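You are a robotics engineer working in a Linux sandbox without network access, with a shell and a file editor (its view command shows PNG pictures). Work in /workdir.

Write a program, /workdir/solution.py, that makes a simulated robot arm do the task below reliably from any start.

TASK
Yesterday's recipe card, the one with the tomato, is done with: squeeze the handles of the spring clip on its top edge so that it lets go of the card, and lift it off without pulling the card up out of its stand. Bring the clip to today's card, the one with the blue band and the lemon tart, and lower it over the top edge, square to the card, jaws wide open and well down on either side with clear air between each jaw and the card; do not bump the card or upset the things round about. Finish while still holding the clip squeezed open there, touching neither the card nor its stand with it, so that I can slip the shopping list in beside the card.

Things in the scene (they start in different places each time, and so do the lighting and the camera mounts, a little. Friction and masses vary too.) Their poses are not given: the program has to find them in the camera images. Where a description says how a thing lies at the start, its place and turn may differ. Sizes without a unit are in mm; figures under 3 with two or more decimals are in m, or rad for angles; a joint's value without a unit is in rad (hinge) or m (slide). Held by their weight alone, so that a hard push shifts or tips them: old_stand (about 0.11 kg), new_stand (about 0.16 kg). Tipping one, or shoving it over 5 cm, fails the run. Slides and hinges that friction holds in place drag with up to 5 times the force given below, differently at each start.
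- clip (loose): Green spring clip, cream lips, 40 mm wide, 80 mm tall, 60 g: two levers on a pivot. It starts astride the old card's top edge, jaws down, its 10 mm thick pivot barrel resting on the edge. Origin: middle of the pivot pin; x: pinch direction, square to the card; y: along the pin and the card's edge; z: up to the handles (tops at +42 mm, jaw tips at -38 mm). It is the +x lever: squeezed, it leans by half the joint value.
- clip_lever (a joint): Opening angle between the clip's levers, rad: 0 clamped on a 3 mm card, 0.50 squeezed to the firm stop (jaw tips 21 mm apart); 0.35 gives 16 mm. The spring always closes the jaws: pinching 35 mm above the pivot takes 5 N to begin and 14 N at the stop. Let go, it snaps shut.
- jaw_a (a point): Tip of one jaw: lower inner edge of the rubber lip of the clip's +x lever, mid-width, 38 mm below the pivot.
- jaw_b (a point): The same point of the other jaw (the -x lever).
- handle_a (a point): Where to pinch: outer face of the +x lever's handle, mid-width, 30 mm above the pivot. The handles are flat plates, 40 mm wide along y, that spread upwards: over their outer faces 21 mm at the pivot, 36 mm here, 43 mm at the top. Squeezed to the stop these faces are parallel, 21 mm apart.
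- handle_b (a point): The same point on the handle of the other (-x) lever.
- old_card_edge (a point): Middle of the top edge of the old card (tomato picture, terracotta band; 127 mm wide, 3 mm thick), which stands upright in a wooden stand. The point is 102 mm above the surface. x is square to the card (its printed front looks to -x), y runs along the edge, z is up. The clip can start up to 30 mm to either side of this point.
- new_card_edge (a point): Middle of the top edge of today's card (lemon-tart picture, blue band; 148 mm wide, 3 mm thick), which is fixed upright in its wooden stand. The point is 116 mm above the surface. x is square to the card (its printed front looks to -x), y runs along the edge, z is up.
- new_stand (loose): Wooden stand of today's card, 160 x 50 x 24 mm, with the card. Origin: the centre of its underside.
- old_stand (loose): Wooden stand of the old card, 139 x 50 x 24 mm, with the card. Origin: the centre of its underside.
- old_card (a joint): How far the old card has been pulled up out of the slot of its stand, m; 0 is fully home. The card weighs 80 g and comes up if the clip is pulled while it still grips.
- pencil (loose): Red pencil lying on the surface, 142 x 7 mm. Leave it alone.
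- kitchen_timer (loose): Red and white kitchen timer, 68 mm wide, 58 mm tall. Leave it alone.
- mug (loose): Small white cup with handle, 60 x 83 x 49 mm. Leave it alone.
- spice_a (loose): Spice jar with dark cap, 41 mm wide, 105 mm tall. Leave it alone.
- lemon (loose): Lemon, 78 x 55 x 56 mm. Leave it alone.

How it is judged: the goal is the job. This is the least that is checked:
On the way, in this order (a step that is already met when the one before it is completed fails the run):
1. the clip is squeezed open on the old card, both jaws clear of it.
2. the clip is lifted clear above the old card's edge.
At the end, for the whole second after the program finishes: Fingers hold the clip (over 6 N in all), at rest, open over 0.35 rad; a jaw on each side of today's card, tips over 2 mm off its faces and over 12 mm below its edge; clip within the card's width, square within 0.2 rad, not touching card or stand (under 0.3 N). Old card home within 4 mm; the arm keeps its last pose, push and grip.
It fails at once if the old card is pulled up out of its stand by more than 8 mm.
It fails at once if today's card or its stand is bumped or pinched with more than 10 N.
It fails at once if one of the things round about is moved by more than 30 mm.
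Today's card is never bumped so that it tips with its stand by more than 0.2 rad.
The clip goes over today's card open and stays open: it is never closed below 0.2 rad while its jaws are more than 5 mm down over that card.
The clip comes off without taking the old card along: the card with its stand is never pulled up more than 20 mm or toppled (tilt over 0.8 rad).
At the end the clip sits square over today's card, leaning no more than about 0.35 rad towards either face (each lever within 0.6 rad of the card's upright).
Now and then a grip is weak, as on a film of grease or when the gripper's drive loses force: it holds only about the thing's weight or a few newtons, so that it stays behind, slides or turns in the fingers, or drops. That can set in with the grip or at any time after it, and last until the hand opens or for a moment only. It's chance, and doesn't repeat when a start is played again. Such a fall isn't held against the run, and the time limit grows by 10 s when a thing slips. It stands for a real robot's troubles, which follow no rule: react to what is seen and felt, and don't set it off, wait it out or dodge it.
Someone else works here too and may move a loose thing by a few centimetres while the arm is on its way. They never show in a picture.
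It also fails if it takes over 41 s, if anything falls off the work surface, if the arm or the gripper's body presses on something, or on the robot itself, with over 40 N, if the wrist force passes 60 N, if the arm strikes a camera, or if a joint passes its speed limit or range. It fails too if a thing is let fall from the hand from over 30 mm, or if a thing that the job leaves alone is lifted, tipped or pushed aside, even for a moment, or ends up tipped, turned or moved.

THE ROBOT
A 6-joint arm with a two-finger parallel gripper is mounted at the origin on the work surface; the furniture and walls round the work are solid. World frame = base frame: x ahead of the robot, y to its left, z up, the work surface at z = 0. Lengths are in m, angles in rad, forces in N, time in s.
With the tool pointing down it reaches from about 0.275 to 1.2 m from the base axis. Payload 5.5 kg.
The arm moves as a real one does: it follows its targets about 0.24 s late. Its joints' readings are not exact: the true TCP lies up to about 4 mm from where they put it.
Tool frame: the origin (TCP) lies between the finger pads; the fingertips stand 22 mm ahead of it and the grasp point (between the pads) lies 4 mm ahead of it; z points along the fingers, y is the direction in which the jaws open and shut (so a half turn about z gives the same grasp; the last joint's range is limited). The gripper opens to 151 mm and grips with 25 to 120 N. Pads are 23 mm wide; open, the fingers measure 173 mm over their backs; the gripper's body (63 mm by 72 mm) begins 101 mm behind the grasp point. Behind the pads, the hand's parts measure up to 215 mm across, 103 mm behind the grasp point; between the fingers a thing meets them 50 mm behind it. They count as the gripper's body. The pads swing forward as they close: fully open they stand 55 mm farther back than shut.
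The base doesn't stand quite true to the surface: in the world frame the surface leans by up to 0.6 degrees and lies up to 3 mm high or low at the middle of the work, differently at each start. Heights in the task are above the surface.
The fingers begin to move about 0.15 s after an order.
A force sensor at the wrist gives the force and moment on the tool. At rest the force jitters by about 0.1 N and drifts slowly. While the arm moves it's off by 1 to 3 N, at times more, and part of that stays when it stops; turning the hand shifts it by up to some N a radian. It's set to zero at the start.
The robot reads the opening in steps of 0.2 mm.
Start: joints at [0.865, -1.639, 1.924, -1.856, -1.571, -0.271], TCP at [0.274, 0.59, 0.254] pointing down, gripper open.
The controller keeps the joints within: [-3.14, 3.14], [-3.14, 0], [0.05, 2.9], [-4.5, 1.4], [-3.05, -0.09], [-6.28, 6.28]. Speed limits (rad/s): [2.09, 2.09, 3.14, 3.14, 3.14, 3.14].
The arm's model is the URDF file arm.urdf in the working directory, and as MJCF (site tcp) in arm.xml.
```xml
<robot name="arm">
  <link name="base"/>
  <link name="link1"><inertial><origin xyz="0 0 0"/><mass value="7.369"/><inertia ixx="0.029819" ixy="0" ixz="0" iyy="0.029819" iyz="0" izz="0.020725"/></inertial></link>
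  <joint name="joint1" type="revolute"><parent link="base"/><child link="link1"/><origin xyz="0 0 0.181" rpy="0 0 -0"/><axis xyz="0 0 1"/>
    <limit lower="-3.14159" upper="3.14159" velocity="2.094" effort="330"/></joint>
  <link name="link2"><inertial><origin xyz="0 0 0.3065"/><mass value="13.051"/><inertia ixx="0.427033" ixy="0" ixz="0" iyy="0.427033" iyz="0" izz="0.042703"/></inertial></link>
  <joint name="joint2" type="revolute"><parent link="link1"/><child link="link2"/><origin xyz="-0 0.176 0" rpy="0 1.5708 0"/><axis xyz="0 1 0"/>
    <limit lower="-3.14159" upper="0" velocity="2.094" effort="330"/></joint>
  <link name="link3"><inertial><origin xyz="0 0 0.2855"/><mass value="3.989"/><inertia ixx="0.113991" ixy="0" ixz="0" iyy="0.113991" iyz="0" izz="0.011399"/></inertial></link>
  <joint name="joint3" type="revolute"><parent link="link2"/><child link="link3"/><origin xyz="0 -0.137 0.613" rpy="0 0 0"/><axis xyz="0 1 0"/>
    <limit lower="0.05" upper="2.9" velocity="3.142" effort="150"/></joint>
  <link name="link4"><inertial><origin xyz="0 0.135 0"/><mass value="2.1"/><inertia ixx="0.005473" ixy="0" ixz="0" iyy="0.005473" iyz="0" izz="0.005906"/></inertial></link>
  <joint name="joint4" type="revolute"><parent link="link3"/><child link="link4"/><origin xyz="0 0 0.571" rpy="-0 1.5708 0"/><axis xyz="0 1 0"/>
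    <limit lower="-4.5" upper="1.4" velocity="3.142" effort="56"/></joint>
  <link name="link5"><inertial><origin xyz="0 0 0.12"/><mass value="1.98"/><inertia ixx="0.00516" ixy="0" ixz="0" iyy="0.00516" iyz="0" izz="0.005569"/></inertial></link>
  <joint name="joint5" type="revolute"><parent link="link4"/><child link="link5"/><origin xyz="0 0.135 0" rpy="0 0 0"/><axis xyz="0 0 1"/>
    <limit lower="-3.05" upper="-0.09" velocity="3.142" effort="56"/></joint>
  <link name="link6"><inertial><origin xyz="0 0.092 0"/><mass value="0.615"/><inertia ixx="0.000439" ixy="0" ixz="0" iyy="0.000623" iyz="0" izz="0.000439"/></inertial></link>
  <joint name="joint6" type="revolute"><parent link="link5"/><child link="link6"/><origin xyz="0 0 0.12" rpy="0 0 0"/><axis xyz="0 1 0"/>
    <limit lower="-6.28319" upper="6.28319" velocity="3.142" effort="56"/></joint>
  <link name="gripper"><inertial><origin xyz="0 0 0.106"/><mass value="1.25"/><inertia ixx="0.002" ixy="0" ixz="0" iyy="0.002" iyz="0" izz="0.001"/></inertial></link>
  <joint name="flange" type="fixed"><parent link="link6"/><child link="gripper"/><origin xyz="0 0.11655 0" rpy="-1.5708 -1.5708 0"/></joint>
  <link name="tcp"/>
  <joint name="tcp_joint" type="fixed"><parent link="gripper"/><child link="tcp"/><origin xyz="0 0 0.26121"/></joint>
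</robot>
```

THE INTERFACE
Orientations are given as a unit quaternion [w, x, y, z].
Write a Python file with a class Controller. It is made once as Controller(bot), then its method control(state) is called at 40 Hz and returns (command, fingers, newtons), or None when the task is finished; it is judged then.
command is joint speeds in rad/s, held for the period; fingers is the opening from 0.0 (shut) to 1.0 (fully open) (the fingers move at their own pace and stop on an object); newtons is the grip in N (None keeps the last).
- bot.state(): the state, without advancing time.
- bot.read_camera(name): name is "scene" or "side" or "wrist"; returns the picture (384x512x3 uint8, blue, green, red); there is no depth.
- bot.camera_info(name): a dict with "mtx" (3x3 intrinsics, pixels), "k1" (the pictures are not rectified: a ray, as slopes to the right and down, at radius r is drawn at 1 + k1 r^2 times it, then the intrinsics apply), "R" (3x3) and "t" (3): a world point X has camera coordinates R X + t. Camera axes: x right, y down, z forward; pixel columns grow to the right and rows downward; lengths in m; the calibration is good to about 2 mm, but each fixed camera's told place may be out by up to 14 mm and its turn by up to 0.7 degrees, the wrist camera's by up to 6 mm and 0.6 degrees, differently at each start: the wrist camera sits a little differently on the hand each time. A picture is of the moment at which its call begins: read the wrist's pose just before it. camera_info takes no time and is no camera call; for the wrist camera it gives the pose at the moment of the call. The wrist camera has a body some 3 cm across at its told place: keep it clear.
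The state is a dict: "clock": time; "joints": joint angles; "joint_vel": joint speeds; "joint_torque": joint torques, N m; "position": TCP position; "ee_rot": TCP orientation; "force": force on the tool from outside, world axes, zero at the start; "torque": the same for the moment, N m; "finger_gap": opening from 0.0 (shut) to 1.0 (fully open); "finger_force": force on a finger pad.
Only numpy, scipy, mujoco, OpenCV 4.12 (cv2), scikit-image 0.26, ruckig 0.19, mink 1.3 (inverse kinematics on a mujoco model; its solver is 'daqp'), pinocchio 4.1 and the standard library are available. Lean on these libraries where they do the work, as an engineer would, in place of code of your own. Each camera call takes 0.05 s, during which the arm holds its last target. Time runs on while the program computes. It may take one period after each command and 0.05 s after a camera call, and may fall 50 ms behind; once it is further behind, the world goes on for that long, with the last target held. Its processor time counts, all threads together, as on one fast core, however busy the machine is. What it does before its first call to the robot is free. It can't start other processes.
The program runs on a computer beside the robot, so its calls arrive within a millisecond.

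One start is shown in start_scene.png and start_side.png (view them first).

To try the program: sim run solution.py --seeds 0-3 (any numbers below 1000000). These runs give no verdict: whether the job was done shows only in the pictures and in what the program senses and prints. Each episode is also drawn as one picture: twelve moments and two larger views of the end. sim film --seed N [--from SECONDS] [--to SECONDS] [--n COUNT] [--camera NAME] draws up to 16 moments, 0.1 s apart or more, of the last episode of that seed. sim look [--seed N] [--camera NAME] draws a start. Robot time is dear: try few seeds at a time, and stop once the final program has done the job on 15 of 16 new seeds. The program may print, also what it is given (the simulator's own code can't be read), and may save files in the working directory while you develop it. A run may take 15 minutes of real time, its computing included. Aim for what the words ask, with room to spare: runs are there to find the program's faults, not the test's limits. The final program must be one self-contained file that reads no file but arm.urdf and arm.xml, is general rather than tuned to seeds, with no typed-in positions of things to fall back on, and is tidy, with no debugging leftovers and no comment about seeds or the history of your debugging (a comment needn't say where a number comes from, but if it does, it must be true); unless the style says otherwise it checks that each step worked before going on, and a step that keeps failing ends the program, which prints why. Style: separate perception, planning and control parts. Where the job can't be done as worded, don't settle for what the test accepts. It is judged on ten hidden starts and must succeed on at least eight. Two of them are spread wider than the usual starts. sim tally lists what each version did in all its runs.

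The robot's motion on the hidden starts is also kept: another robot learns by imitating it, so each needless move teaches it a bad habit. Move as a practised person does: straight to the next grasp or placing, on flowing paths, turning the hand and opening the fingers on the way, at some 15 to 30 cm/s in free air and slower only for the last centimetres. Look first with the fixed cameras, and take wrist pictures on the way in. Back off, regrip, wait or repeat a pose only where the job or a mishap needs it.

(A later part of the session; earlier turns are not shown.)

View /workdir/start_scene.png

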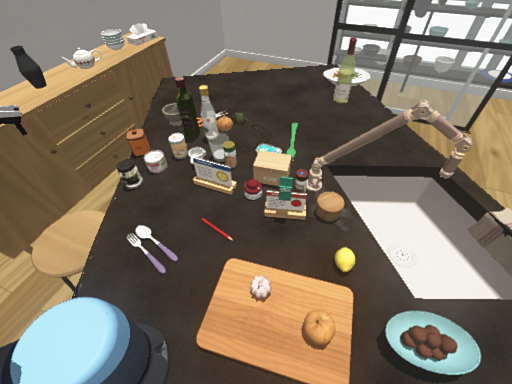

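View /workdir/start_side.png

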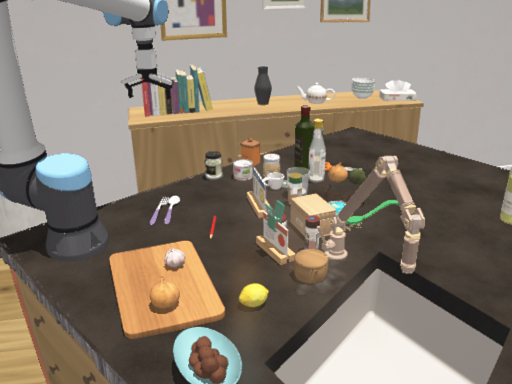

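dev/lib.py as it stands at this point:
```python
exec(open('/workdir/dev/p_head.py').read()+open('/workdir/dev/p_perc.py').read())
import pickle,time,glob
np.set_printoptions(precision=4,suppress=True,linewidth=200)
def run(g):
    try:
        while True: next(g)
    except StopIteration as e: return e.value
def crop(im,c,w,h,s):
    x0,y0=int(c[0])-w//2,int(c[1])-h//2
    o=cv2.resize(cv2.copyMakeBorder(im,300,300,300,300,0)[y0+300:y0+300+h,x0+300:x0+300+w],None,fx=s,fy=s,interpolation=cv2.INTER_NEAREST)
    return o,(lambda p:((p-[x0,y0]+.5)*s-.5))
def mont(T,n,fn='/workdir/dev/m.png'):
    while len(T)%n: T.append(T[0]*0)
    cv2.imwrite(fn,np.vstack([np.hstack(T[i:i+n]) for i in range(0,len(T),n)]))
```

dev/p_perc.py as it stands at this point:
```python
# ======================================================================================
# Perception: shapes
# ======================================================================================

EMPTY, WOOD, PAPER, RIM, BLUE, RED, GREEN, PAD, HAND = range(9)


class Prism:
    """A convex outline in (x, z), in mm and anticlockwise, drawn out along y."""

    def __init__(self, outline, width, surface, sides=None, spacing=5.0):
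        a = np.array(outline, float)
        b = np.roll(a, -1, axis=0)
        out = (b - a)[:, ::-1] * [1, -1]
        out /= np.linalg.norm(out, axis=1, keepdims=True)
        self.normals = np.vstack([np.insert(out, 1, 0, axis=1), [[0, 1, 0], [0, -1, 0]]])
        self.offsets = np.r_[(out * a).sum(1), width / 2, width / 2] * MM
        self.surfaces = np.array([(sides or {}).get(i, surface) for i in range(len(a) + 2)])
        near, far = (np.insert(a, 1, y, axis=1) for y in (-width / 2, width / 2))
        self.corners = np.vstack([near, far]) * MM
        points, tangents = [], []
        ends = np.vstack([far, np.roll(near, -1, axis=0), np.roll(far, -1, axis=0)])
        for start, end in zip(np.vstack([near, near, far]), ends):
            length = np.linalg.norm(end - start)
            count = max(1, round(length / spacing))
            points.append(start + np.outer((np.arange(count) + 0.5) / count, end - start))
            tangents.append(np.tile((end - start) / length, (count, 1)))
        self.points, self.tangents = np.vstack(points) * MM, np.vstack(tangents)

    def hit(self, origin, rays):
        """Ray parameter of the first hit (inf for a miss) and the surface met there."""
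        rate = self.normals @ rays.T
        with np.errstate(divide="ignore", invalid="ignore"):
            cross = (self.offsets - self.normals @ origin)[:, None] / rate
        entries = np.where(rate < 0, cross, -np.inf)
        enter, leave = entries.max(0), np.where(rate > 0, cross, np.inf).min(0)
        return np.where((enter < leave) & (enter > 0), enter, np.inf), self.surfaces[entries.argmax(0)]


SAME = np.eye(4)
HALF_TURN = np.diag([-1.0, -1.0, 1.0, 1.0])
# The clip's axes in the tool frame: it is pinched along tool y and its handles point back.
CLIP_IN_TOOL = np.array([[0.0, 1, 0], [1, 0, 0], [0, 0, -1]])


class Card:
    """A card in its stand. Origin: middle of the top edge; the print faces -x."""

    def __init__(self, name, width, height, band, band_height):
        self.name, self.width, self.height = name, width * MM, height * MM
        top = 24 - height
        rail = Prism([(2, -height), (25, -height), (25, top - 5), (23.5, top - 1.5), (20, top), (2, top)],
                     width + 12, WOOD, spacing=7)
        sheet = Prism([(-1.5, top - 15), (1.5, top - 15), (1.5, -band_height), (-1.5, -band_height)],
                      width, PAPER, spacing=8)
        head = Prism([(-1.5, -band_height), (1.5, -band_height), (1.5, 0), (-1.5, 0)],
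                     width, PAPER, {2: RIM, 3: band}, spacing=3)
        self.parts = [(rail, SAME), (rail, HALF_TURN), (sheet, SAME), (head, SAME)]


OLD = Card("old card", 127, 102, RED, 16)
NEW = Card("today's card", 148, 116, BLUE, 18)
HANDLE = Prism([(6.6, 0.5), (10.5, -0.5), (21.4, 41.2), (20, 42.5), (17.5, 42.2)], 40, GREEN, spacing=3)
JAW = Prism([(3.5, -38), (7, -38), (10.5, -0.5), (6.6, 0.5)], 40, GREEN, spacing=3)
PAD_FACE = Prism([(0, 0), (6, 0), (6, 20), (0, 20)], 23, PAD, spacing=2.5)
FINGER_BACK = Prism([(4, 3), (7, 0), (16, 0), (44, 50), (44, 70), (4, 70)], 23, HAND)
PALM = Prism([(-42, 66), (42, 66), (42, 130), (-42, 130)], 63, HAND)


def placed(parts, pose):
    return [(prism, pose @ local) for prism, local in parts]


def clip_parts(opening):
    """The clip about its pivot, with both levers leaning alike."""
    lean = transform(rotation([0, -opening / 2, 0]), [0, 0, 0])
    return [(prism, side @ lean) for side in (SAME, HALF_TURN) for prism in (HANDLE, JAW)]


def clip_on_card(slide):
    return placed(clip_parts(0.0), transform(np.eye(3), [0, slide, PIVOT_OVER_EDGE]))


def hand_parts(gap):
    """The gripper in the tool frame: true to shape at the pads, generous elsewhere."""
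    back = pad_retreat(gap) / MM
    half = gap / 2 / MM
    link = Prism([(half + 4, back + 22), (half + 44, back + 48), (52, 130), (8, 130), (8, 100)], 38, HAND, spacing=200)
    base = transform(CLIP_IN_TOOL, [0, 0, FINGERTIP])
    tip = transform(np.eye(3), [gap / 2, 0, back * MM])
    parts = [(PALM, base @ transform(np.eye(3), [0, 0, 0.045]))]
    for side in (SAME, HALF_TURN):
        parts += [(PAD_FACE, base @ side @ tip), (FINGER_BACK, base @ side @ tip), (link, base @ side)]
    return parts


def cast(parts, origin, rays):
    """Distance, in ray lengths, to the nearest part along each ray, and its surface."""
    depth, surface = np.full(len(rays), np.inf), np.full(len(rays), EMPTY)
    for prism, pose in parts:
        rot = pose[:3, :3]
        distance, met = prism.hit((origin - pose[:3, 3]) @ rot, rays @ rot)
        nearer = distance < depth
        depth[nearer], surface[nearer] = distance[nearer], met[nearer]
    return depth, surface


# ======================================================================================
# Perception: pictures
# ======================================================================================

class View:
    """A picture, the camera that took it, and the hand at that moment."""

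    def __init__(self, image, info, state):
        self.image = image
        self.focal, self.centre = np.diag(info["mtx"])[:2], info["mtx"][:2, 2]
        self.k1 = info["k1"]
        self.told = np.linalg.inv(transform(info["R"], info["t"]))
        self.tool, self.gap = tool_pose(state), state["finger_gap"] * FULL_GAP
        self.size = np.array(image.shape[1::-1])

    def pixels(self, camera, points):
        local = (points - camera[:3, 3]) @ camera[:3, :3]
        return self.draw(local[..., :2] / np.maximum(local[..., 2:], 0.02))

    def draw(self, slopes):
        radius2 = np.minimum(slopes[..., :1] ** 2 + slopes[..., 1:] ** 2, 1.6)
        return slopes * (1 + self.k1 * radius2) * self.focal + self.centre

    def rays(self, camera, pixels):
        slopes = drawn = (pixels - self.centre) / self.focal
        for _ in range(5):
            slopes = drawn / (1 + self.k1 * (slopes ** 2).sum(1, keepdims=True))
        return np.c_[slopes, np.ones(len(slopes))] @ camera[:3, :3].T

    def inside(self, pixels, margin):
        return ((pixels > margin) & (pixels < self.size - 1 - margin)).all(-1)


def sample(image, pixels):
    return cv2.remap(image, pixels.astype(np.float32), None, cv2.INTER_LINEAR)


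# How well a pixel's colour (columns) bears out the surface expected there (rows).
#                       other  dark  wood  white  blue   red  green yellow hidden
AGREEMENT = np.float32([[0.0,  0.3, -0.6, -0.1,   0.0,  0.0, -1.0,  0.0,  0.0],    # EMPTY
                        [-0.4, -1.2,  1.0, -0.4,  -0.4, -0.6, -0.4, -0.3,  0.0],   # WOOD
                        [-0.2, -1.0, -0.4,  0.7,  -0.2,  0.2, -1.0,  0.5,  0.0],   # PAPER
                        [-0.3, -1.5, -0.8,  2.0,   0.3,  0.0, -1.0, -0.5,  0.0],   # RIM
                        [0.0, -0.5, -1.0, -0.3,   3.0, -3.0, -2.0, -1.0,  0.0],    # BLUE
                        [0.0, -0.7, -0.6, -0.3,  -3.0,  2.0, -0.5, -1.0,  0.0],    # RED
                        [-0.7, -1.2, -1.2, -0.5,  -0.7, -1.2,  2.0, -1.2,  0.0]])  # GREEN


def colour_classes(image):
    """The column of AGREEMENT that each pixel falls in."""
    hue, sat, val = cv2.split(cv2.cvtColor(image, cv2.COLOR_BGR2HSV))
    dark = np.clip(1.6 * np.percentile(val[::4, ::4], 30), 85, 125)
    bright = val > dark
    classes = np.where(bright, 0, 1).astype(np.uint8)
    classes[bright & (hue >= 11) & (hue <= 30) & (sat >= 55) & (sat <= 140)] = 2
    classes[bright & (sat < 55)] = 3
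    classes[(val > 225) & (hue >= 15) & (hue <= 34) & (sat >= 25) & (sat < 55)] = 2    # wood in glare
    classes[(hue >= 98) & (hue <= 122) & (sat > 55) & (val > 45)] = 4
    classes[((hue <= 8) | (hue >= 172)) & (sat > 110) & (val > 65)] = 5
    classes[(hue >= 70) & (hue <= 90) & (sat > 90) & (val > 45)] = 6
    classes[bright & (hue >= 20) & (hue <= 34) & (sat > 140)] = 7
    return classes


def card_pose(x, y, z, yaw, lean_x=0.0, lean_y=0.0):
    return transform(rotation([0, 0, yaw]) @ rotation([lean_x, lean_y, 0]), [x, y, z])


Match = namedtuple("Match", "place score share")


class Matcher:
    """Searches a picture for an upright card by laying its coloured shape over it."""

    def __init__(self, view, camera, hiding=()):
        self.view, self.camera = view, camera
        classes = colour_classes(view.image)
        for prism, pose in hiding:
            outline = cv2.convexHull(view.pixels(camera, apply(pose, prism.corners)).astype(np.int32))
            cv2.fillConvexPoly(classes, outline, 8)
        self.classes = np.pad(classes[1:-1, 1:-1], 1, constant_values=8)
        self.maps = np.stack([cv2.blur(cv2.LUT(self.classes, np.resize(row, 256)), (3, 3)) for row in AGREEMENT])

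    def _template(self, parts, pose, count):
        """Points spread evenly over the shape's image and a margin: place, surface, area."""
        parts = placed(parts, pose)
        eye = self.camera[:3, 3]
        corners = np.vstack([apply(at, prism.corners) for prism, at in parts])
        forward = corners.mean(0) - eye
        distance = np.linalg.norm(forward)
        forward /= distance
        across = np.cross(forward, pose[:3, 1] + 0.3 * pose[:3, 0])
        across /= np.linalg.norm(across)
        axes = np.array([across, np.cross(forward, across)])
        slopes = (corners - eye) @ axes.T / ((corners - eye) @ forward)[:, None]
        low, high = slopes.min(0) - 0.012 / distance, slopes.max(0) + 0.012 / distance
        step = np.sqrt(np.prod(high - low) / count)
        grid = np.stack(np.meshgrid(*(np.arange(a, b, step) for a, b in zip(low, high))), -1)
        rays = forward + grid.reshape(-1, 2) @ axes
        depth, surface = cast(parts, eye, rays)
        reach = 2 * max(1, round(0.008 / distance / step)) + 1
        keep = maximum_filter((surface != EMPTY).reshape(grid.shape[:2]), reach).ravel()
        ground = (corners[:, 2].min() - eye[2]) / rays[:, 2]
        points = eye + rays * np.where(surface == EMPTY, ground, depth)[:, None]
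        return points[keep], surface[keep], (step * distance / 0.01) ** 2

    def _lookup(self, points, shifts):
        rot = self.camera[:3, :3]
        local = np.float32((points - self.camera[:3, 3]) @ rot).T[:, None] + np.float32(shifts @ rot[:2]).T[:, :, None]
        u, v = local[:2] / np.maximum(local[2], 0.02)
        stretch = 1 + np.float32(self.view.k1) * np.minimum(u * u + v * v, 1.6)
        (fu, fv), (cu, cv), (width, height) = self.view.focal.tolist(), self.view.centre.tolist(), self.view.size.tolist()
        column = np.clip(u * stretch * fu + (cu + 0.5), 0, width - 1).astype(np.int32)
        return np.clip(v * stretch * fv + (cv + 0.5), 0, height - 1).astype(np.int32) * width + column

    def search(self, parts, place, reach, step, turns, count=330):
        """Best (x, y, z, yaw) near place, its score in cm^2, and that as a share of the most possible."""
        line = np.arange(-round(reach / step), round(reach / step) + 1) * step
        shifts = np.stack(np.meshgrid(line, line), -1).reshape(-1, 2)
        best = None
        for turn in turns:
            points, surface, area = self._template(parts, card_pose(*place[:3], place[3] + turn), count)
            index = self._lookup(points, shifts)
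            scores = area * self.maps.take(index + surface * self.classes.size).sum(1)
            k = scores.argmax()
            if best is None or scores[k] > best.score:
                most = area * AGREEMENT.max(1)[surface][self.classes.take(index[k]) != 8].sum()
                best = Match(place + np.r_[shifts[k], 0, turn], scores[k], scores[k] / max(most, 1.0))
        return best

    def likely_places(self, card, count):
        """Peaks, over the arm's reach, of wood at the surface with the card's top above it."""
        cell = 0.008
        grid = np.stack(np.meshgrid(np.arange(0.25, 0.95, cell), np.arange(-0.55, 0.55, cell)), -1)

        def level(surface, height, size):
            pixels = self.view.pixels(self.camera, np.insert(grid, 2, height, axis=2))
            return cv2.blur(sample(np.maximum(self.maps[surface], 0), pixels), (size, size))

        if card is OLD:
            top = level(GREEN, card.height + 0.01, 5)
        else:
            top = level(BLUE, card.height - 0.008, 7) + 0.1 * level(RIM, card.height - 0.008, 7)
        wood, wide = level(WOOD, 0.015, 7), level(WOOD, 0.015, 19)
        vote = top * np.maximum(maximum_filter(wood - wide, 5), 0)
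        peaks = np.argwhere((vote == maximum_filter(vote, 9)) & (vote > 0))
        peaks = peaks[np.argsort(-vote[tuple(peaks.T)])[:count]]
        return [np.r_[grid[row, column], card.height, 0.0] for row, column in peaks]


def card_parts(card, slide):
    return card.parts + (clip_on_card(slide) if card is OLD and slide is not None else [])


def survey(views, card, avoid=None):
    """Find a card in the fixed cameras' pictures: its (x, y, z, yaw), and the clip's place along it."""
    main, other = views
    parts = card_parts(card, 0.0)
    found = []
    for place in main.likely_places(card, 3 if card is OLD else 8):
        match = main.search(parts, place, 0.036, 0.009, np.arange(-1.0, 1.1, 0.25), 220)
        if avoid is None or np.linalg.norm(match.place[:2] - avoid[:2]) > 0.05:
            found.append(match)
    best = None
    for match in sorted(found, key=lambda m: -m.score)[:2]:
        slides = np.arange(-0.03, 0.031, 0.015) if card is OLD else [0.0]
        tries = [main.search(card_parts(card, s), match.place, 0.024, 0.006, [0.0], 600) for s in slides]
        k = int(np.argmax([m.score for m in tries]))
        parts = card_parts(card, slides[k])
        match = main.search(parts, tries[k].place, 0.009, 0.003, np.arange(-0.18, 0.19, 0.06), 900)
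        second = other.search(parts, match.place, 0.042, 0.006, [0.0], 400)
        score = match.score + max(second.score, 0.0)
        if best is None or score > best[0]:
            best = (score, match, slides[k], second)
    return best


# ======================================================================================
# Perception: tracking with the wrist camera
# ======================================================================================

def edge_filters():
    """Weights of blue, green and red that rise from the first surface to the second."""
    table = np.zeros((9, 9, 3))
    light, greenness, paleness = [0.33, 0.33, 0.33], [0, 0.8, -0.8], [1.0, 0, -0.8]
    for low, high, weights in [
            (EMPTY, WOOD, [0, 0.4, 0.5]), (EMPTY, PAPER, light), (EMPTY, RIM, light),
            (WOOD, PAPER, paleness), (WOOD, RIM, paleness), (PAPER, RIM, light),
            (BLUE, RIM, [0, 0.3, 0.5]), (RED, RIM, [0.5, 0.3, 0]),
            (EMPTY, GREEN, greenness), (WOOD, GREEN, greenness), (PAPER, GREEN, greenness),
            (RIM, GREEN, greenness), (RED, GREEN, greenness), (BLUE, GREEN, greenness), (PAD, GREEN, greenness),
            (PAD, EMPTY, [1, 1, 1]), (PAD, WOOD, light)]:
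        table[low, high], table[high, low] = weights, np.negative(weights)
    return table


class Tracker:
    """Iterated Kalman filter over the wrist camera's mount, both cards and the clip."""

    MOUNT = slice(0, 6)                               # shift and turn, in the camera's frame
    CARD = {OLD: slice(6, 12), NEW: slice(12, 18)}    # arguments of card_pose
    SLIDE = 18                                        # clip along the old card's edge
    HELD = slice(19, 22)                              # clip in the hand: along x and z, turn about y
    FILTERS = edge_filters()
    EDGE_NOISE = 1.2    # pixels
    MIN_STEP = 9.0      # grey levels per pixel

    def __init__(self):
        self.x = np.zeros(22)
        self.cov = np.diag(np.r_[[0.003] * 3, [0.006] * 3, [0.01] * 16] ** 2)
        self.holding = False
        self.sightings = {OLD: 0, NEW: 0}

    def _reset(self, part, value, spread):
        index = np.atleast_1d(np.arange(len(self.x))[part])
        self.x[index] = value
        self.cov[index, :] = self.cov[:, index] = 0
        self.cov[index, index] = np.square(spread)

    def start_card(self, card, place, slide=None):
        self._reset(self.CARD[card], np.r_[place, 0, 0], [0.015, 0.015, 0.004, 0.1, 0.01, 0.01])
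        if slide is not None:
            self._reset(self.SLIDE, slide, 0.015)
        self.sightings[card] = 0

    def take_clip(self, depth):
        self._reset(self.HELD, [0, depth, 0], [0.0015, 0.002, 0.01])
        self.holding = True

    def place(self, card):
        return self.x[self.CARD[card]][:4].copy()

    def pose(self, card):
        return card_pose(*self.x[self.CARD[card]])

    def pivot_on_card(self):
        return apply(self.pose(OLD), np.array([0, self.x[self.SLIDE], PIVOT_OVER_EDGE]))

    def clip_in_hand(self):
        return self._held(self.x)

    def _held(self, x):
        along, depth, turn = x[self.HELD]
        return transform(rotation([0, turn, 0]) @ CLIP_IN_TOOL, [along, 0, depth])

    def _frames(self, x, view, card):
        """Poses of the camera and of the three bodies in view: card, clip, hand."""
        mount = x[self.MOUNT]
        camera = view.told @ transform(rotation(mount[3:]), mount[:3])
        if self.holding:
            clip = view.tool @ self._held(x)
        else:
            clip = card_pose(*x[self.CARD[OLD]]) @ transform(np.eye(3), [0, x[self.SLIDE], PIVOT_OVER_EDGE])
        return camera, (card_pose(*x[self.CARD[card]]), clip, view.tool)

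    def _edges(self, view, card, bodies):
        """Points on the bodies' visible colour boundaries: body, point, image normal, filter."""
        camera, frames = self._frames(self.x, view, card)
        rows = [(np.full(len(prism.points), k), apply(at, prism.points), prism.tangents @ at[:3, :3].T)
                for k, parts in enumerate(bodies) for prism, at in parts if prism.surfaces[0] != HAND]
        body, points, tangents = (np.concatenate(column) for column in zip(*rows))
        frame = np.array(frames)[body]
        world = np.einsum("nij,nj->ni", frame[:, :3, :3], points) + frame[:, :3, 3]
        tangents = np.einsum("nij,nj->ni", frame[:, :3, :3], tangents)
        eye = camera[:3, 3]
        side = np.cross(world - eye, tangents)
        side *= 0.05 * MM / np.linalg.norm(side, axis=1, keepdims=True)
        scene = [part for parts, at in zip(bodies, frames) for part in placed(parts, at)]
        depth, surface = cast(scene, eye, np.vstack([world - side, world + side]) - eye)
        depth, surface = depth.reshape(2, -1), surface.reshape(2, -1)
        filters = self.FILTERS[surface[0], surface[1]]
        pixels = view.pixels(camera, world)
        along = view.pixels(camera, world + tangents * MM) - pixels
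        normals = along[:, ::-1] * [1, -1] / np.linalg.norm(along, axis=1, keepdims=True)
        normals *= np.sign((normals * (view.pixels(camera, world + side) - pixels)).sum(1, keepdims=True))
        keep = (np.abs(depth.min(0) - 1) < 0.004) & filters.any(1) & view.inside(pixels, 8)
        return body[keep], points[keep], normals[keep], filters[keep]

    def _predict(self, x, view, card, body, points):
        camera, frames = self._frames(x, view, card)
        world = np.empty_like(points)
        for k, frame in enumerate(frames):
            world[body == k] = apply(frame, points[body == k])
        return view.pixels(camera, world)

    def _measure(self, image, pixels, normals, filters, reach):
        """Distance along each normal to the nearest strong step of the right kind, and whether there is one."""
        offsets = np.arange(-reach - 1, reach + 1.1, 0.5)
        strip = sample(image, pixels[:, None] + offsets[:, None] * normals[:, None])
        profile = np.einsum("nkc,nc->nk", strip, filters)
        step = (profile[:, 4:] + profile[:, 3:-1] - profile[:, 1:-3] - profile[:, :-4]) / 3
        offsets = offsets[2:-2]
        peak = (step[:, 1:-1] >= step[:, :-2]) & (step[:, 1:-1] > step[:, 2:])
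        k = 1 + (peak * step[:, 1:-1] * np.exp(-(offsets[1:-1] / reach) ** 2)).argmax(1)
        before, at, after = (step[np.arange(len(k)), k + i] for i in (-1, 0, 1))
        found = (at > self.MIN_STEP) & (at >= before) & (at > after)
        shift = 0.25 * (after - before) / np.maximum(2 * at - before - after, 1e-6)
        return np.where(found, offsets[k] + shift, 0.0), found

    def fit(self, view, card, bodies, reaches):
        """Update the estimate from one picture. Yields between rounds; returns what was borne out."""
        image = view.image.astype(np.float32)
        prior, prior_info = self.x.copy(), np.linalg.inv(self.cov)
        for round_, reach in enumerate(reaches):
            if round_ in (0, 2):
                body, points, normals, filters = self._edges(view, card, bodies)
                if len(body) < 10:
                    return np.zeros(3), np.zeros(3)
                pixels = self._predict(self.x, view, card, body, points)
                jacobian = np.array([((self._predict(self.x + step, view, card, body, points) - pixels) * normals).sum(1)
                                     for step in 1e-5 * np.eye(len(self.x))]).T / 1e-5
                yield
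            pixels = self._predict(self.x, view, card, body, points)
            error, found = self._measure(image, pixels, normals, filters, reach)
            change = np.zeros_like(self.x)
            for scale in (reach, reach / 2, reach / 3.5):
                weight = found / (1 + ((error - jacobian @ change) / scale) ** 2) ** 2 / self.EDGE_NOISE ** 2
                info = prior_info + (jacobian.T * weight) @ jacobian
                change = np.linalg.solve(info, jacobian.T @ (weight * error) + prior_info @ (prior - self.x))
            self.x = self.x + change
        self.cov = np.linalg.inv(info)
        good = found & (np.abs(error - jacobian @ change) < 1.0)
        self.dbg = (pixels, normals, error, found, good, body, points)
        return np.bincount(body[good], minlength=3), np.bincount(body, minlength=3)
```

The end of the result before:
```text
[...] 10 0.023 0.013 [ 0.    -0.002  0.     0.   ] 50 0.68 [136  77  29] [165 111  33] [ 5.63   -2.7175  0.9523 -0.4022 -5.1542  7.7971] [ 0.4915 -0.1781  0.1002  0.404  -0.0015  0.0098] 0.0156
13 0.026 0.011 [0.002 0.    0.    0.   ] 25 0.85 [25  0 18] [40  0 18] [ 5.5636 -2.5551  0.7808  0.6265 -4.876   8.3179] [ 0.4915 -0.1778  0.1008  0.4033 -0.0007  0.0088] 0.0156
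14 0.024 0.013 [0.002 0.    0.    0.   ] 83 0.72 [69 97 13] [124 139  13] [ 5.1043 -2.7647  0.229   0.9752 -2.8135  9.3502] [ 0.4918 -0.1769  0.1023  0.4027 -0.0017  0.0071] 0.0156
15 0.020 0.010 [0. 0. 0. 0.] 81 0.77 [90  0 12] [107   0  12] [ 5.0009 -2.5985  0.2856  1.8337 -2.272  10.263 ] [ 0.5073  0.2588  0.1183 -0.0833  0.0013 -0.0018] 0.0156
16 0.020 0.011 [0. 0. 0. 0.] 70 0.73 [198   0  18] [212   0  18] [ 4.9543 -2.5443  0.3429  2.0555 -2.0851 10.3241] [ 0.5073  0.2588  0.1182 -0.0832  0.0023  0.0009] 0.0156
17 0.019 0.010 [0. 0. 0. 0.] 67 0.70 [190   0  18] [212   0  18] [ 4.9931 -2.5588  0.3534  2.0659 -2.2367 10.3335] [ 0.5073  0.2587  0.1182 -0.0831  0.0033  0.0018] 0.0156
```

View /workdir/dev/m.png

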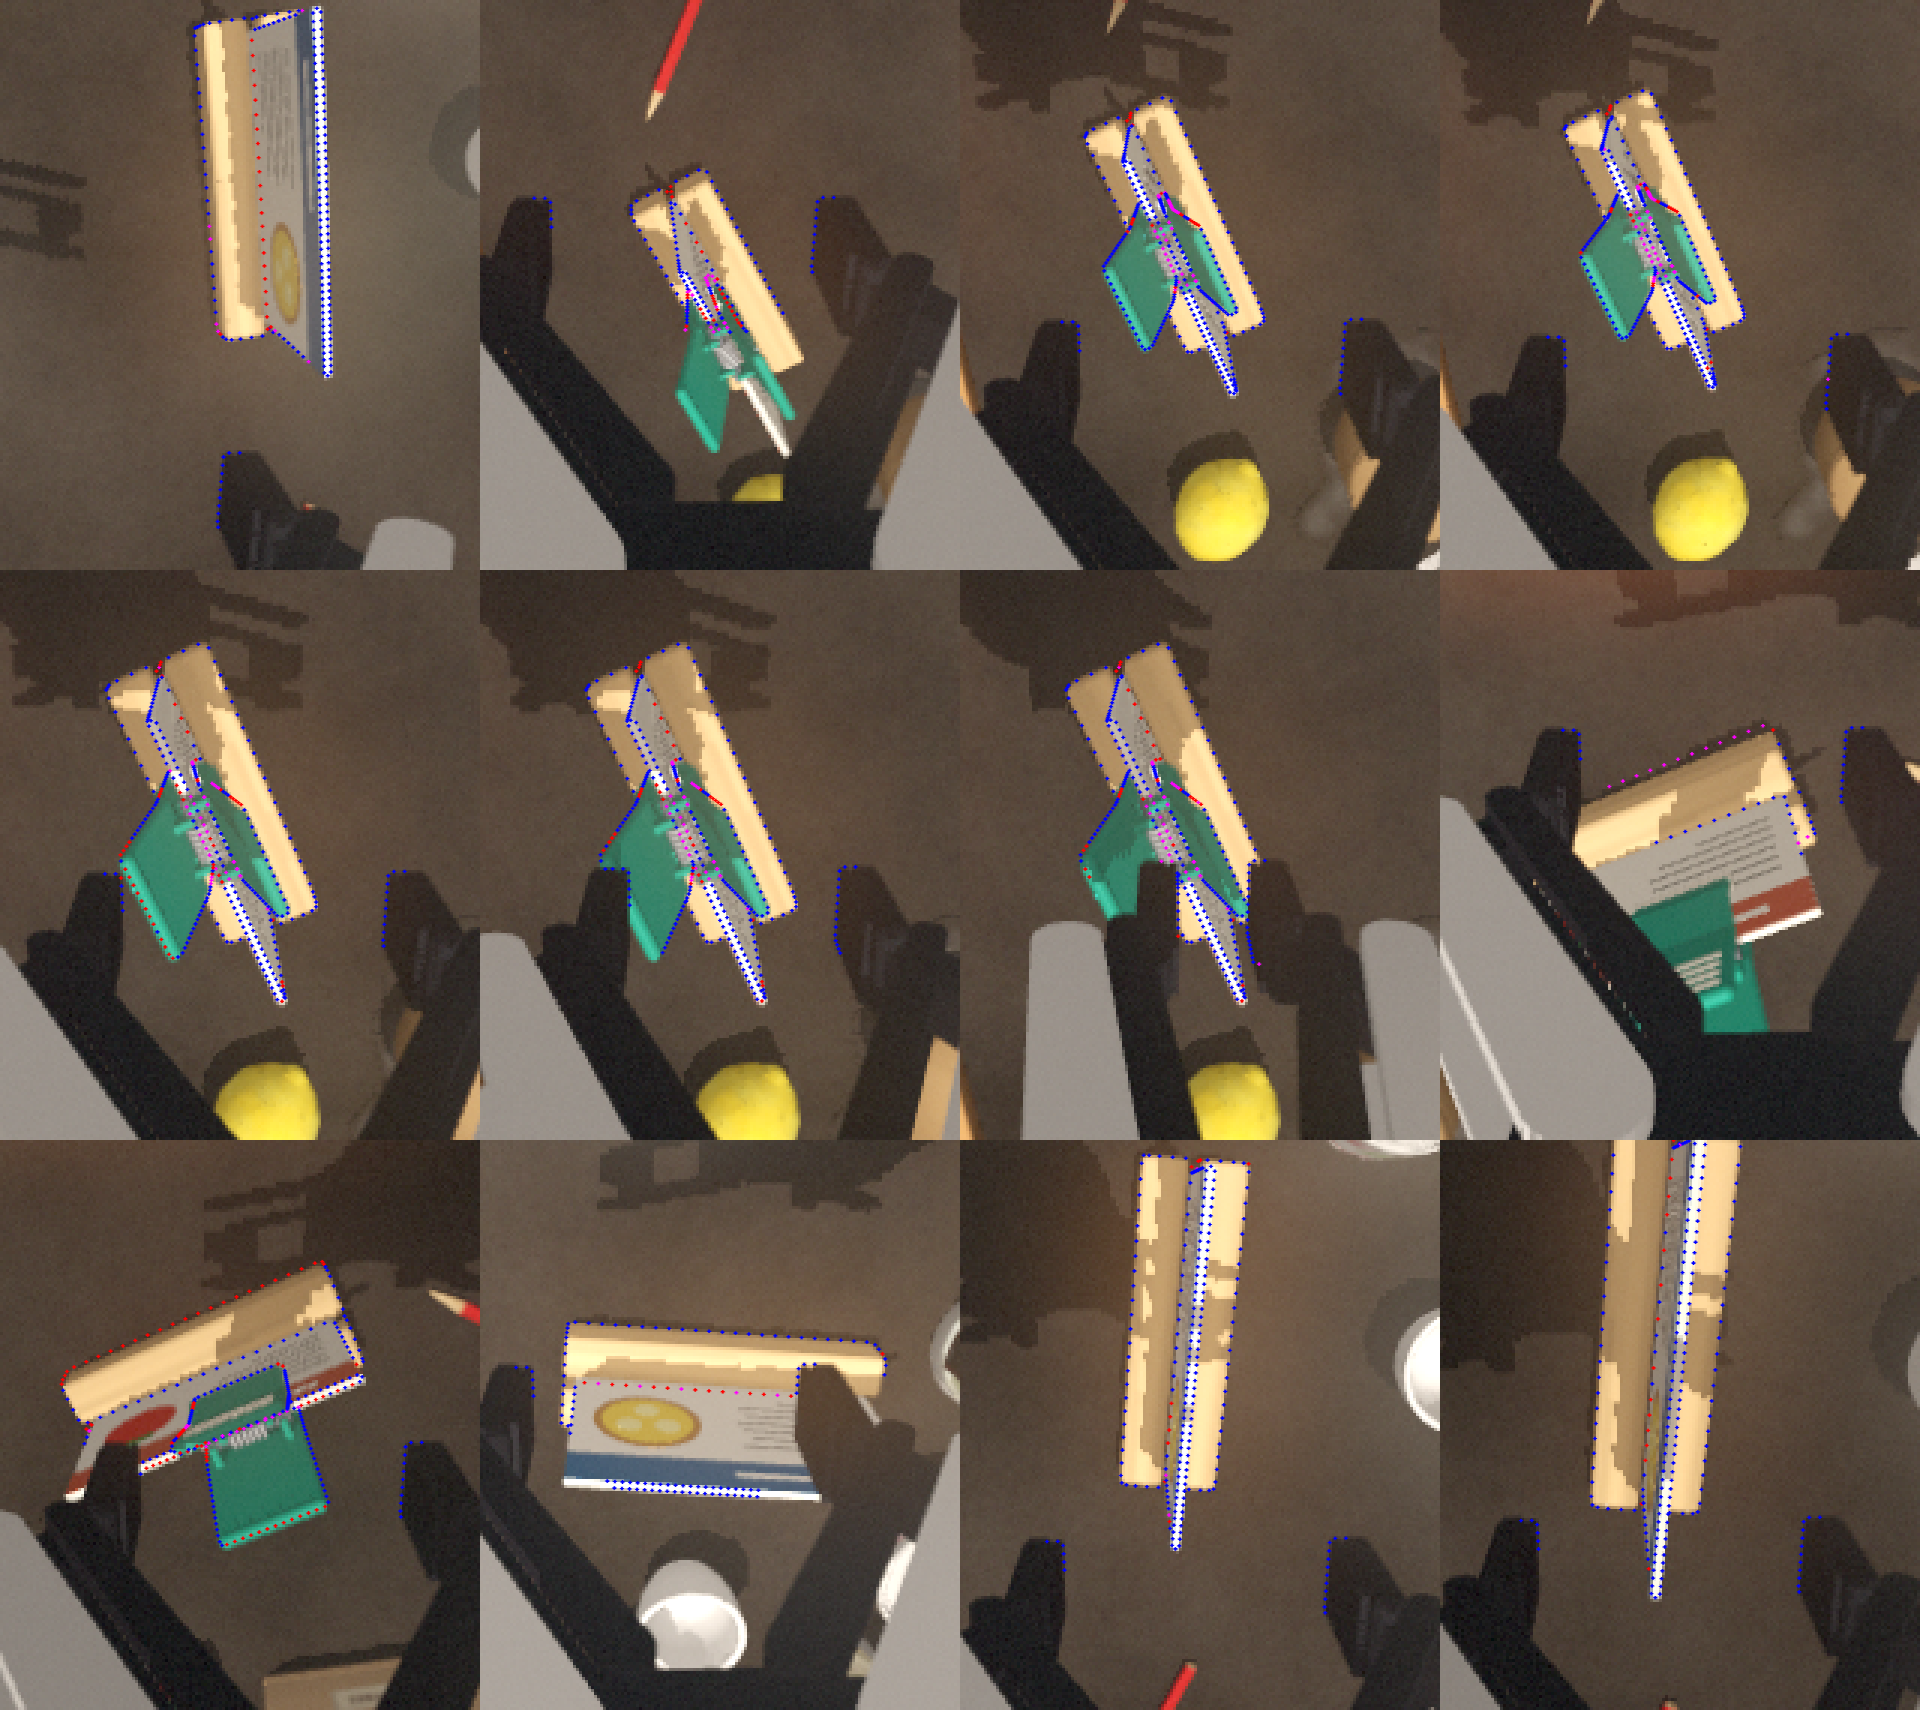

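```bash
cd /workdir/dev; python - <<'E'
s=open('p_perc.py').read()
a=s.index("FINGER_BACK = "); b=s.index("def placed")
s=s[:a]+'''FINGER_BACK = Prism([(3, 6), (6, 0), (10, 0), (25, 30), (25, 55), (3, 55)], 23, HAND, spacing=200)
PALM = Prism([(-40, 134), (40, 134), (40, 170), (-40, 170)], 44, HAND, spacing=200)


'''+s[b:]
s=s.replace("[(half + 4, back + 22), (half + 44, back + 48), (52, 130), (8, 130), (8, 100)], 38","[(half + 3, back + 50), (half + 34, back + 48), (40, 140), (6, 140), (6, 125)], 32")
s=s.replace("(PALM, base @ transform(np.eye(3), [0, 0, 0.045]))","(PALM, base)")
open('p_perc.py','w').write(s)
E
cat > t3.py <<'E'
from lib import *
log,pics=pickle.load(open('ex.pkl','rb'))
W=[View(p[4],p[3],p[2]) for p in pics if p[0]=='wrist']
T=[]
for i in (3,10):
    v=W[i]; cam=v.told@transform(rotation([.002,-.002,.01]),[.005,-.0026,.0005])
    im,m=crop(v.image,(285,285),300,200,3)
    for p,at in placed(hand_parts(v.gap),v.tool):
        cv2.polylines(im,[cv2.convexHull(m(v.pixels(cam,apply(at,p.corners))).astype(np.int32))],True,(255,0,255))
    T.append(im)
mont(T,2)
E
python t3.py
```

View /workdir/dev/m.png

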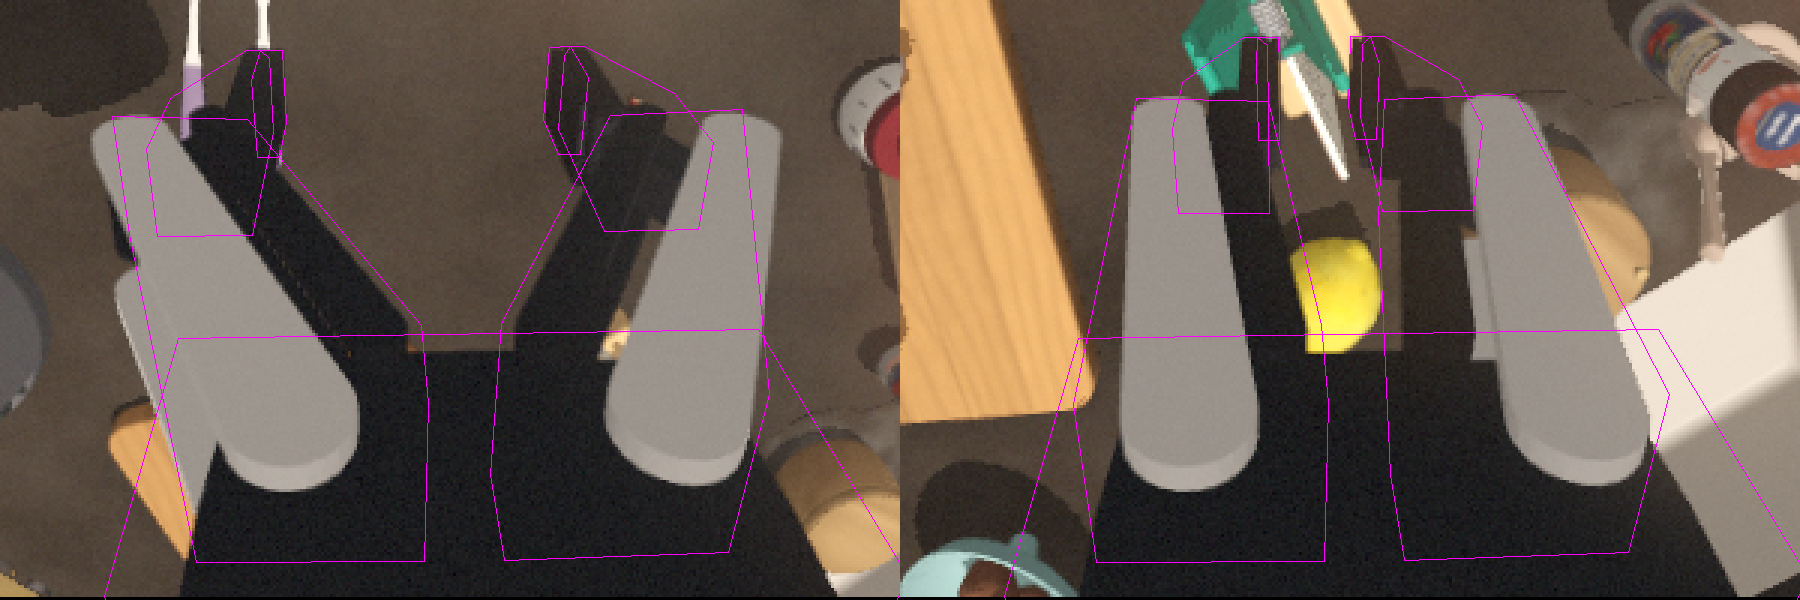

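```bash
cd /workdir/dev; python - <<'E'
s=open('p_perc.py').read()
s=s.replace("(2, -height), (25","(3.5, -height), (25").replace("(20, top), (2, top)","(20, top), (3.5, top)")
a=s.index("    def fit(self")
s=s[:a]+'''    def _fit(self, view, card, bodies, reaches):
        """Update the estimate from one picture. Returns, for each body, the share of its edges that fit."""
        image = view.image.astype(np.float32)
        prior, prior_info = self.x.copy(), np.linalg.inv(self.cov)
        for round_, reach in enumerate(reaches):
            if round_ % 2 == 0:
                body, points, normals, filters = self._edges(view, card, bodies)
                if len(body) < 10:
                    return np.zeros(3)
                pixels = self._predict(self.x, view, card, body, points)
                jacobian = np.array([((self._predict(self.x + step, view, card, body, points) - pixels) * normals).sum(1)
                                     for step in 1e-5 * np.eye(len(self.x))]).T / 1e-5
            pixels = self._predict(self.x, view, card, body, points)
            error, found = self._measure(image, pixels, normals, filters, reach)
            change = np.zeros_like(self.x)
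            for scale in (reach, reach / 2, reach / 3):
                weight = found / (1 + ((error - jacobian @ change) / scale) ** 2) ** 2 / self.EDGE_NOISE ** 2
                info = prior_info + (jacobian.T * weight) @ jacobian
                change = np.linalg.solve(info, jacobian.T @ (weight * error) + prior_info @ (prior - self.x))
            self.x = self.x + change
        self.cov = np.linalg.inv(info)
        good = found & (np.abs(error - jacobian @ change) < 1.0)
        self.dbg = (pixels, normals, error, found, good, body, points)
        return np.bincount(body[good], minlength=3) / np.maximum(np.bincount(body, minlength=3), 15)

    def _drift(self, card):
        """Allow for the arm's pose error, which changes a little from picture to picture."""
        spread = np.zeros(len(self.x))
        spread[self.CARD[card]] = [0.0005, 0.0005, 0.0003, 0.002, 0.001, 0.001]
        spread[self.HELD] = [0.0002, 0.001, 0.005]
        self.cov += np.diag(spread ** 2)

    def observe(self, view, card):
        """Look for a card in a wrist picture. Returns whether it was seen well."""
        hand = hand_parts(view.gap)
        clip = clip_parts(CLIP_STOP if self.holding else 0.0)
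        camera, (_, clip_pose, _) = self._frames(self.x, view, card)
        matcher = Matcher(view, camera, placed(hand, view.tool) + (placed(clip, clip_pose) if self.holding else []))
        parts = card_parts(card, None if self.holding else self.x[self.SLIDE])
        match = matcher.search(parts, self.place(card), 0.080, 0.008, np.linspace(-0.3, 0.3, 5), 250)
        match = matcher.search(parts, match.place, 0.008, 0.002, np.linspace(-0.08, 0.08, 5), 500)
        self.dbg_match = match
        if match.score < 22 or match.share < 0.4:
            return False
        before = self.x.copy(), self.cov.copy(), dict(self.sightings)
        shift = match.place - self.place(card)
        if not self.sightings[card] or np.linalg.norm(shift[:2]) > 0.008 or abs(shift[3]) > 0.1:
            self.start_card(card, match.place)
        self._drift(card)
        bodies = [card.parts, clip if self.holding or card is OLD else [], hand]
        shares = self._fit(view, card, bodies, [3, 3, 2] if self.sightings[card] else [6, 4, 3, 2])
        self.dbg_shares = shares
        if shares[0] < 0.5:
            self.x, self.cov, self.sightings = before
            return False
        self.sightings[card] += 1
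        return True
'''
s=s.replace("return best\n\n\n# ======================================================================================\n# Perception: tr","return best\n\n\n# ======================================================================================\n# Perception: tr")
open('p_perc.py','w').write(s)
E
cat > p_ctl.py <<'E'


# ======================================================================================
# Planning
# ======================================================================================

# A pose of the downward-pointing hand is (x, y, z, heading), heading being that of tool x.
Approach = namedtuple("Approach", "goal clear hover tolerance")


def hand_rotation(heading):
    cos, sin = np.cos(heading), np.sin(heading)
    return np.array([[cos, sin, 0], [sin, -cos, 0], [0, 0, -1.0]])


def hand_pose(tool):
    return np.r_[tool[:3, 3], np.arctan2(tool[1, 0], tool[0, 0])]


def pinch_depth():
    """How far ahead of the TCP the clip's pivot is meant to lie once it is squeezed."""
    return GRASP_POINT - pad_retreat(SQUEEZED_GAP) + PINCH_OVER_PIVOT


def plan_pinch(tracker):
    """Pads on either side of the handles; `clear` is the height at which they pass over them."""
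    pivot = tracker.pivot_on_card()
    goal = np.r_[pivot + [0, 0, pinch_depth()], tracker.place(OLD)[3] + np.pi / 2]
    return Approach(goal, goal[2] + 0.034, goal[2] + 0.070, 0.005)


def plan_over_card(tracker, card, depth):
    """The held clip astride the middle of a card's edge, its jaw tips `depth` below it."""
    *edge, yaw = tracker.place(card)
    heading = yaw + np.pi / 2
    tips = apply(tracker.clip_in_hand(), np.array([0, 0, -JAW_UNDER_PIVOT]))
    goal = np.r_[edge - hand_rotation(heading) @ tips - [0, 0, depth], heading]
    return Approach(goal, goal[2] + depth + 0.010, goal[2] + depth + 0.040, 0.003)


class Axes:
    """Jerk-limited motion of some coordinates towards a goal that may change on the way."""

    def __init__(self, position, acceleration, jerk):
        count = len(position)
        self.generator, self.trajectory, self.input = Ruckig(count), Trajectory(count), InputParameter(count)
        self.input.max_acceleration, self.input.max_jerk = acceleration, jerk
        self.input.synchronization = Synchronization.Phase
        self.halt(position)

    def halt(self, position):
        self.position, self.velocity = np.array(position, float), np.zeros(len(position))
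        self.acceleration = np.zeros(len(position))
        self.goal, self.speeds, self.time_left = self.position.copy(), np.ones(len(position)), 0.0

    def advance(self, duration):
        given = self.input
        given.current_position, given.current_velocity = self.position, self.velocity
        given.current_acceleration = self.acceleration
        given.target_position, given.max_velocity = self.goal, self.speeds
        self.generator.calculate(given, self.trajectory)
        self.position, self.velocity, self.acceleration = map(np.array, self.trajectory.at_time(duration))
        self.time_left = max(self.trajectory.duration - duration, 0.0)


class Path:
    """The hand's path. Level and vertical motion run side by side, which rounds the corners."""

    TRAVEL_SPEED = 0.28
    TURN_SPEED = 1.2
    LEAD = 0.12    # s; aiming this far ahead cancels about half of the arm's lag

    def __init__(self, pose):
        self.level = Axes(pose[[0, 1, 3]], [0.55, 0.55, 2.5], [3.0, 3.0, 15.0])
        self.height = Axes(pose[[2]], [0.5], [4.0])

    @property
    def pose(self):
        return np.insert(self.level.position, 2, self.height.position)

    def head_for(self, pose):
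        self.level.goal = pose[[0, 1, 3]]
        way = np.abs(pose[:2] - self.level.position[:2]) + 0.01
        self.level.speeds = np.r_[self.TRAVEL_SPEED * way / np.linalg.norm(way), self.TURN_SPEED]

    def climb(self, height, speed):
        self.height.goal, self.height.speeds = np.array([height]), np.array([speed])

    def advance(self, duration):
        """Move on, and return the pose at which the arm should aim."""
        self.level.advance(duration)
        self.height.advance(duration)
        return self.pose + self.LEAD * np.insert(self.level.velocity, 2, self.height.velocity)


# ======================================================================================
# Control
# ======================================================================================

class Arm:
    """Turns hand poses into joint speeds, and keeps track of the joints' targets."""

    SPEED_LIMITS = 0.85 * np.array([2.09, 2.09, 3.14, 3.14, 3.14, 3.14])

    def __init__(self):
        beside = os.path.join(os.path.dirname(os.path.abspath(globals().get("__file__", "."))), "arm.xml")
        self.model = mujoco.MjModel.from_xml_path(beside if os.path.exists(beside) else "arm.xml")
        self.data = mujoco.MjData(self.model)
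        self.target = None

    def speeds(self, pose):
        self.data.qpos[:] = self.target
        jacobian, site = np.zeros((6, 6)), self.data.site("tcp")
        for _ in range(3):
            mujoco.mj_kinematics(self.model, self.data)
            mujoco.mj_comPos(self.model, self.data)
            mujoco.mj_jacSite(self.model, self.data, jacobian[:3], jacobian[3:], site.id)
            turn = Rotation.from_matrix(hand_rotation(pose[3]) @ site.xmat.reshape(3, 3).T).as_rotvec()
            self.data.qpos += np.linalg.solve(jacobian, np.r_[pose[:3] - site.xpos, turn])
        speeds = (self.data.qpos - self.target) / PERIOD
        speeds /= max(1.0, np.max(np.abs(speeds) / self.SPEED_LIMITS))
        self.target = self.target + speeds * PERIOD
        return speeds


class Controller:
    """Runs the job, which is written as a generator that yields once every period."""

    READY_GAP = 0.070
    GRIP = 50.0
    JAW_DEPTH = 0.022
    PICTURE_INTERVAL = 0.275

    def __init__(self, bot):
        self.bot, self.arm, self.tracker = bot, Arm(), Tracker()
        self.state = self.path = self.path_clock = None
        self.fingers, self.last_picture = 1.0, -np.inf
        self.job = self.run()

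    def control(self, state):
        self.state = state
        if self.path is None:
            self.arm.target = np.array(state["joints"])
            self.path = Path(self.hand)
        try:
            next(self.job)
        except StopIteration:
            return None
        except Failure as why:
            print("Giving up:", why)
            return None
        # The target stands still during a camera call; that time is made up over a few periods.
        behind = 0.0 if self.path_clock is None else np.clip(state["clock"] - self.path_clock, 0.0, 0.05)
        duration = PERIOD + min(behind, 0.7 * PERIOD)
        self.path_clock = state["clock"] - behind + duration
        return self.arm.speeds(self.path.advance(duration)), self.fingers, self.GRIP

    @property
    def hand(self):
        return hand_pose(tool_pose(self.state))

    @property
    def gap(self):
        return self.state["finger_gap"] * FULL_GAP

    @property
    def clock(self):
        return self.state["clock"]

    def picture(self, name):
        state, info = self.bot.state(), self.bot.camera_info(name)
        return View(self.bot.read_camera(name), info, state)

    def look_at(self, card):
        self.last_picture = self.clock
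        return self.tracker.observe(self.picture("wrist"), card)

    def run(self):
        views = [Matcher(view, view.told) for view in map(self.picture, ("scene", "side"))]
        old = survey(views, OLD)
        new = survey(views, NEW, old[1].place)
        self.tracker.start_card(OLD, old[1].place, old[2])
        self.tracker.start_card(NEW, new[1].place)
        self.fingers = self.READY_GAP / FULL_GAP
        yield from self.approach(OLD, lambda: plan_pinch(self.tracker))
        self.fingers = 0.0
        for _ in range(32):
            yield
        self.tracker.take_clip(pinch_depth())
        self.look_at(OLD)
        plan = plan_over_card(self.tracker, NEW, self.JAW_DEPTH)
        clear = plan_over_card(self.tracker, OLD, 0.0).clear
        self.path.climb(plan.hover, 0.12)
        while self.hand[2] < clear:
            yield
        yield from self.approach(NEW, lambda: plan_over_card(self.tracker, NEW, self.JAW_DEPTH))
        for _ in range(12):
            yield
        self.look_at(NEW)

    def approach(self, card, planner):
        """Travel to a card and sink onto it, as far as the alignment so far allows."""
        while True:
            plan = planner()
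            way = np.linalg.norm(plan.goal[:2] - self.hand[:2])
            if way < 0.16 and self.clock - self.last_picture >= self.PICTURE_INTERVAL - 1e-3:
                self.look_at(card)
                plan = planner()
            miss = np.linalg.norm(plan.goal[:2] - self.hand[:2]) + 0.03 * abs(plan.goal[3] - self.hand[3])
            self.path.head_for(plan.goal)
            sightings = self.tracker.sightings[card]
            if sightings >= 2 and miss < plan.tolerance:
                self.path.climb(plan.goal[2], 0.07)
            elif sightings >= 1 and self.path.level.time_left < 0.35 and miss < 0.05:
                self.path.climb(plan.clear, 0.09)
            else:
                drop = abs(plan.hover - self.path.pose[2])
                self.path.climb(plan.hover, np.clip(drop / max(self.path.level.time_left - 0.4, 0.2), 0.03, 0.12))
            if miss < 0.0015 and abs(plan.goal[2] - self.hand[2]) < 0.0015:
                return
            if self.clock > 20:
                raise Failure("timeout")
            yield
E
cat > wrap.py <<'E'

_Base=Controller
class Controller(_Base):
    def __init__(s,bot):
        super().__init__(bot); s.log=[]; s.pics=[]; s.ev=[]
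    def picture(s,name):
        st,ci=s.bot.state(),s.bot.camera_info(name); im=s.bot.read_camera(name)
        s.pics.append(dict(name=name,st=st,ci=ci,im=im)); return View(im,ci,st)
    def look_at(s,card):
        t=s.tracker; t.dbg=t.dbg_shares=t.dbg_match=None
        r=super().look_at(card); m=t.dbg_match
        s.pics[-1].update(card=card is NEW,x=t.x.copy(),holding=t.holding,ok=r,dbg=t.dbg,shares=t.dbg_shares,match=tuple(m) if m else None,sight=t.sightings[card])
        return r
    def control(s,st):
        import pickle,traceback
        try: r=super().control(st)
        except Exception: traceback.print_exc(); print(traceback.format_exc()); r=None
        s.log.append((st,r,s.path.pose))
        if r is None:
            for n in ('wrist','scene','side'): s.picture(n)
            c=s.pics[0]['ci']['t']; tag='%05d'%(int(abs(c[0]+c[1]*7)*1e6)%100000)
            pickle.dump((s.log,s.pics),open(f'/workdir/dev/runs/{tag}.pkl','wb')); print('tag',tag)
        return r
E
cat > build.sh <<'E'
cd /workdir/dev; cat p_head.py p_perc.py p_ctl.py > sol.py; cat sol.py wrap.py > ../try.py
E
cat > show.py <<'E'
from lib import *
import sys
def load(tag): return pickle.load(open(f'/workdir/dev/runs/{tag}.pkl','rb'))
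if __name__=='__main__':
    log,pics=load(sys.argv[1]); T=[]
    for p in pics:
        if 'x' not in p: continue
        x=p['x']; c=x[12:18] if p['card'] else x[6:12]
        print(f"{p['st']['clock']:.2f}",p['st']['position'].round(3),'NEW' if p['card'] else 'OLD',p['ok'],p['sight'],p['match'] and f"{p['match'][1]:.0f} {p['match'][2]:.2f}",p['shares'] is not None and p['shares'].round(2),(x[:6]*1e3).round(1),(c*1e3).round(1),(x[18:]*1e3).round(1))
        im,mp=crop(p['im'],(275,165),130,190,3)
        if p['dbg']:
            px,nr,er,fo,go,bo,_=p['dbg']
            for q,g,f in zip(px,go,fo): cv2.circle(im,tuple((mp(q)*16).astype(int).tolist()),14,(255,0,0) if g else (0,0,255) if f else (255,0,255),-1,16,4)
        cv2.putText(im,f"{p['st']['clock']:.2f}",(5,20),0,.6,(0,255,255)); T.append(im)
    mont(T,5)
    if len(sys.argv)>2:
        for st,r,pose in log:
            if float(sys.argv[2])<=st['clock']<=float(sys.argv[3]): print(f"{st['clock']:.3f}",(st['position']*1e3).round(1),f"gap {st['finger_gap']*151:.1f} ff {st['finger_force']:.1f}",st['force'].round(1),st['torque'].round(2),r and round(r[1],2))
E
mkdir -p runs; sh build.sh; cd ..; sim run try.py --seeds 1
```

```text
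seed 1: ran (11.05 s, 0.07 s of it while the program computed)
  peaks (forces smoothed over 0.04 s; joint_speed as a share of its limit): {'wrist_N': 41.98, 'joint_speed': 0.33}
  printed:
    tag 00226
seed 1 drawn, picture: /workdir/pics/film_14_1.png
1 run
```

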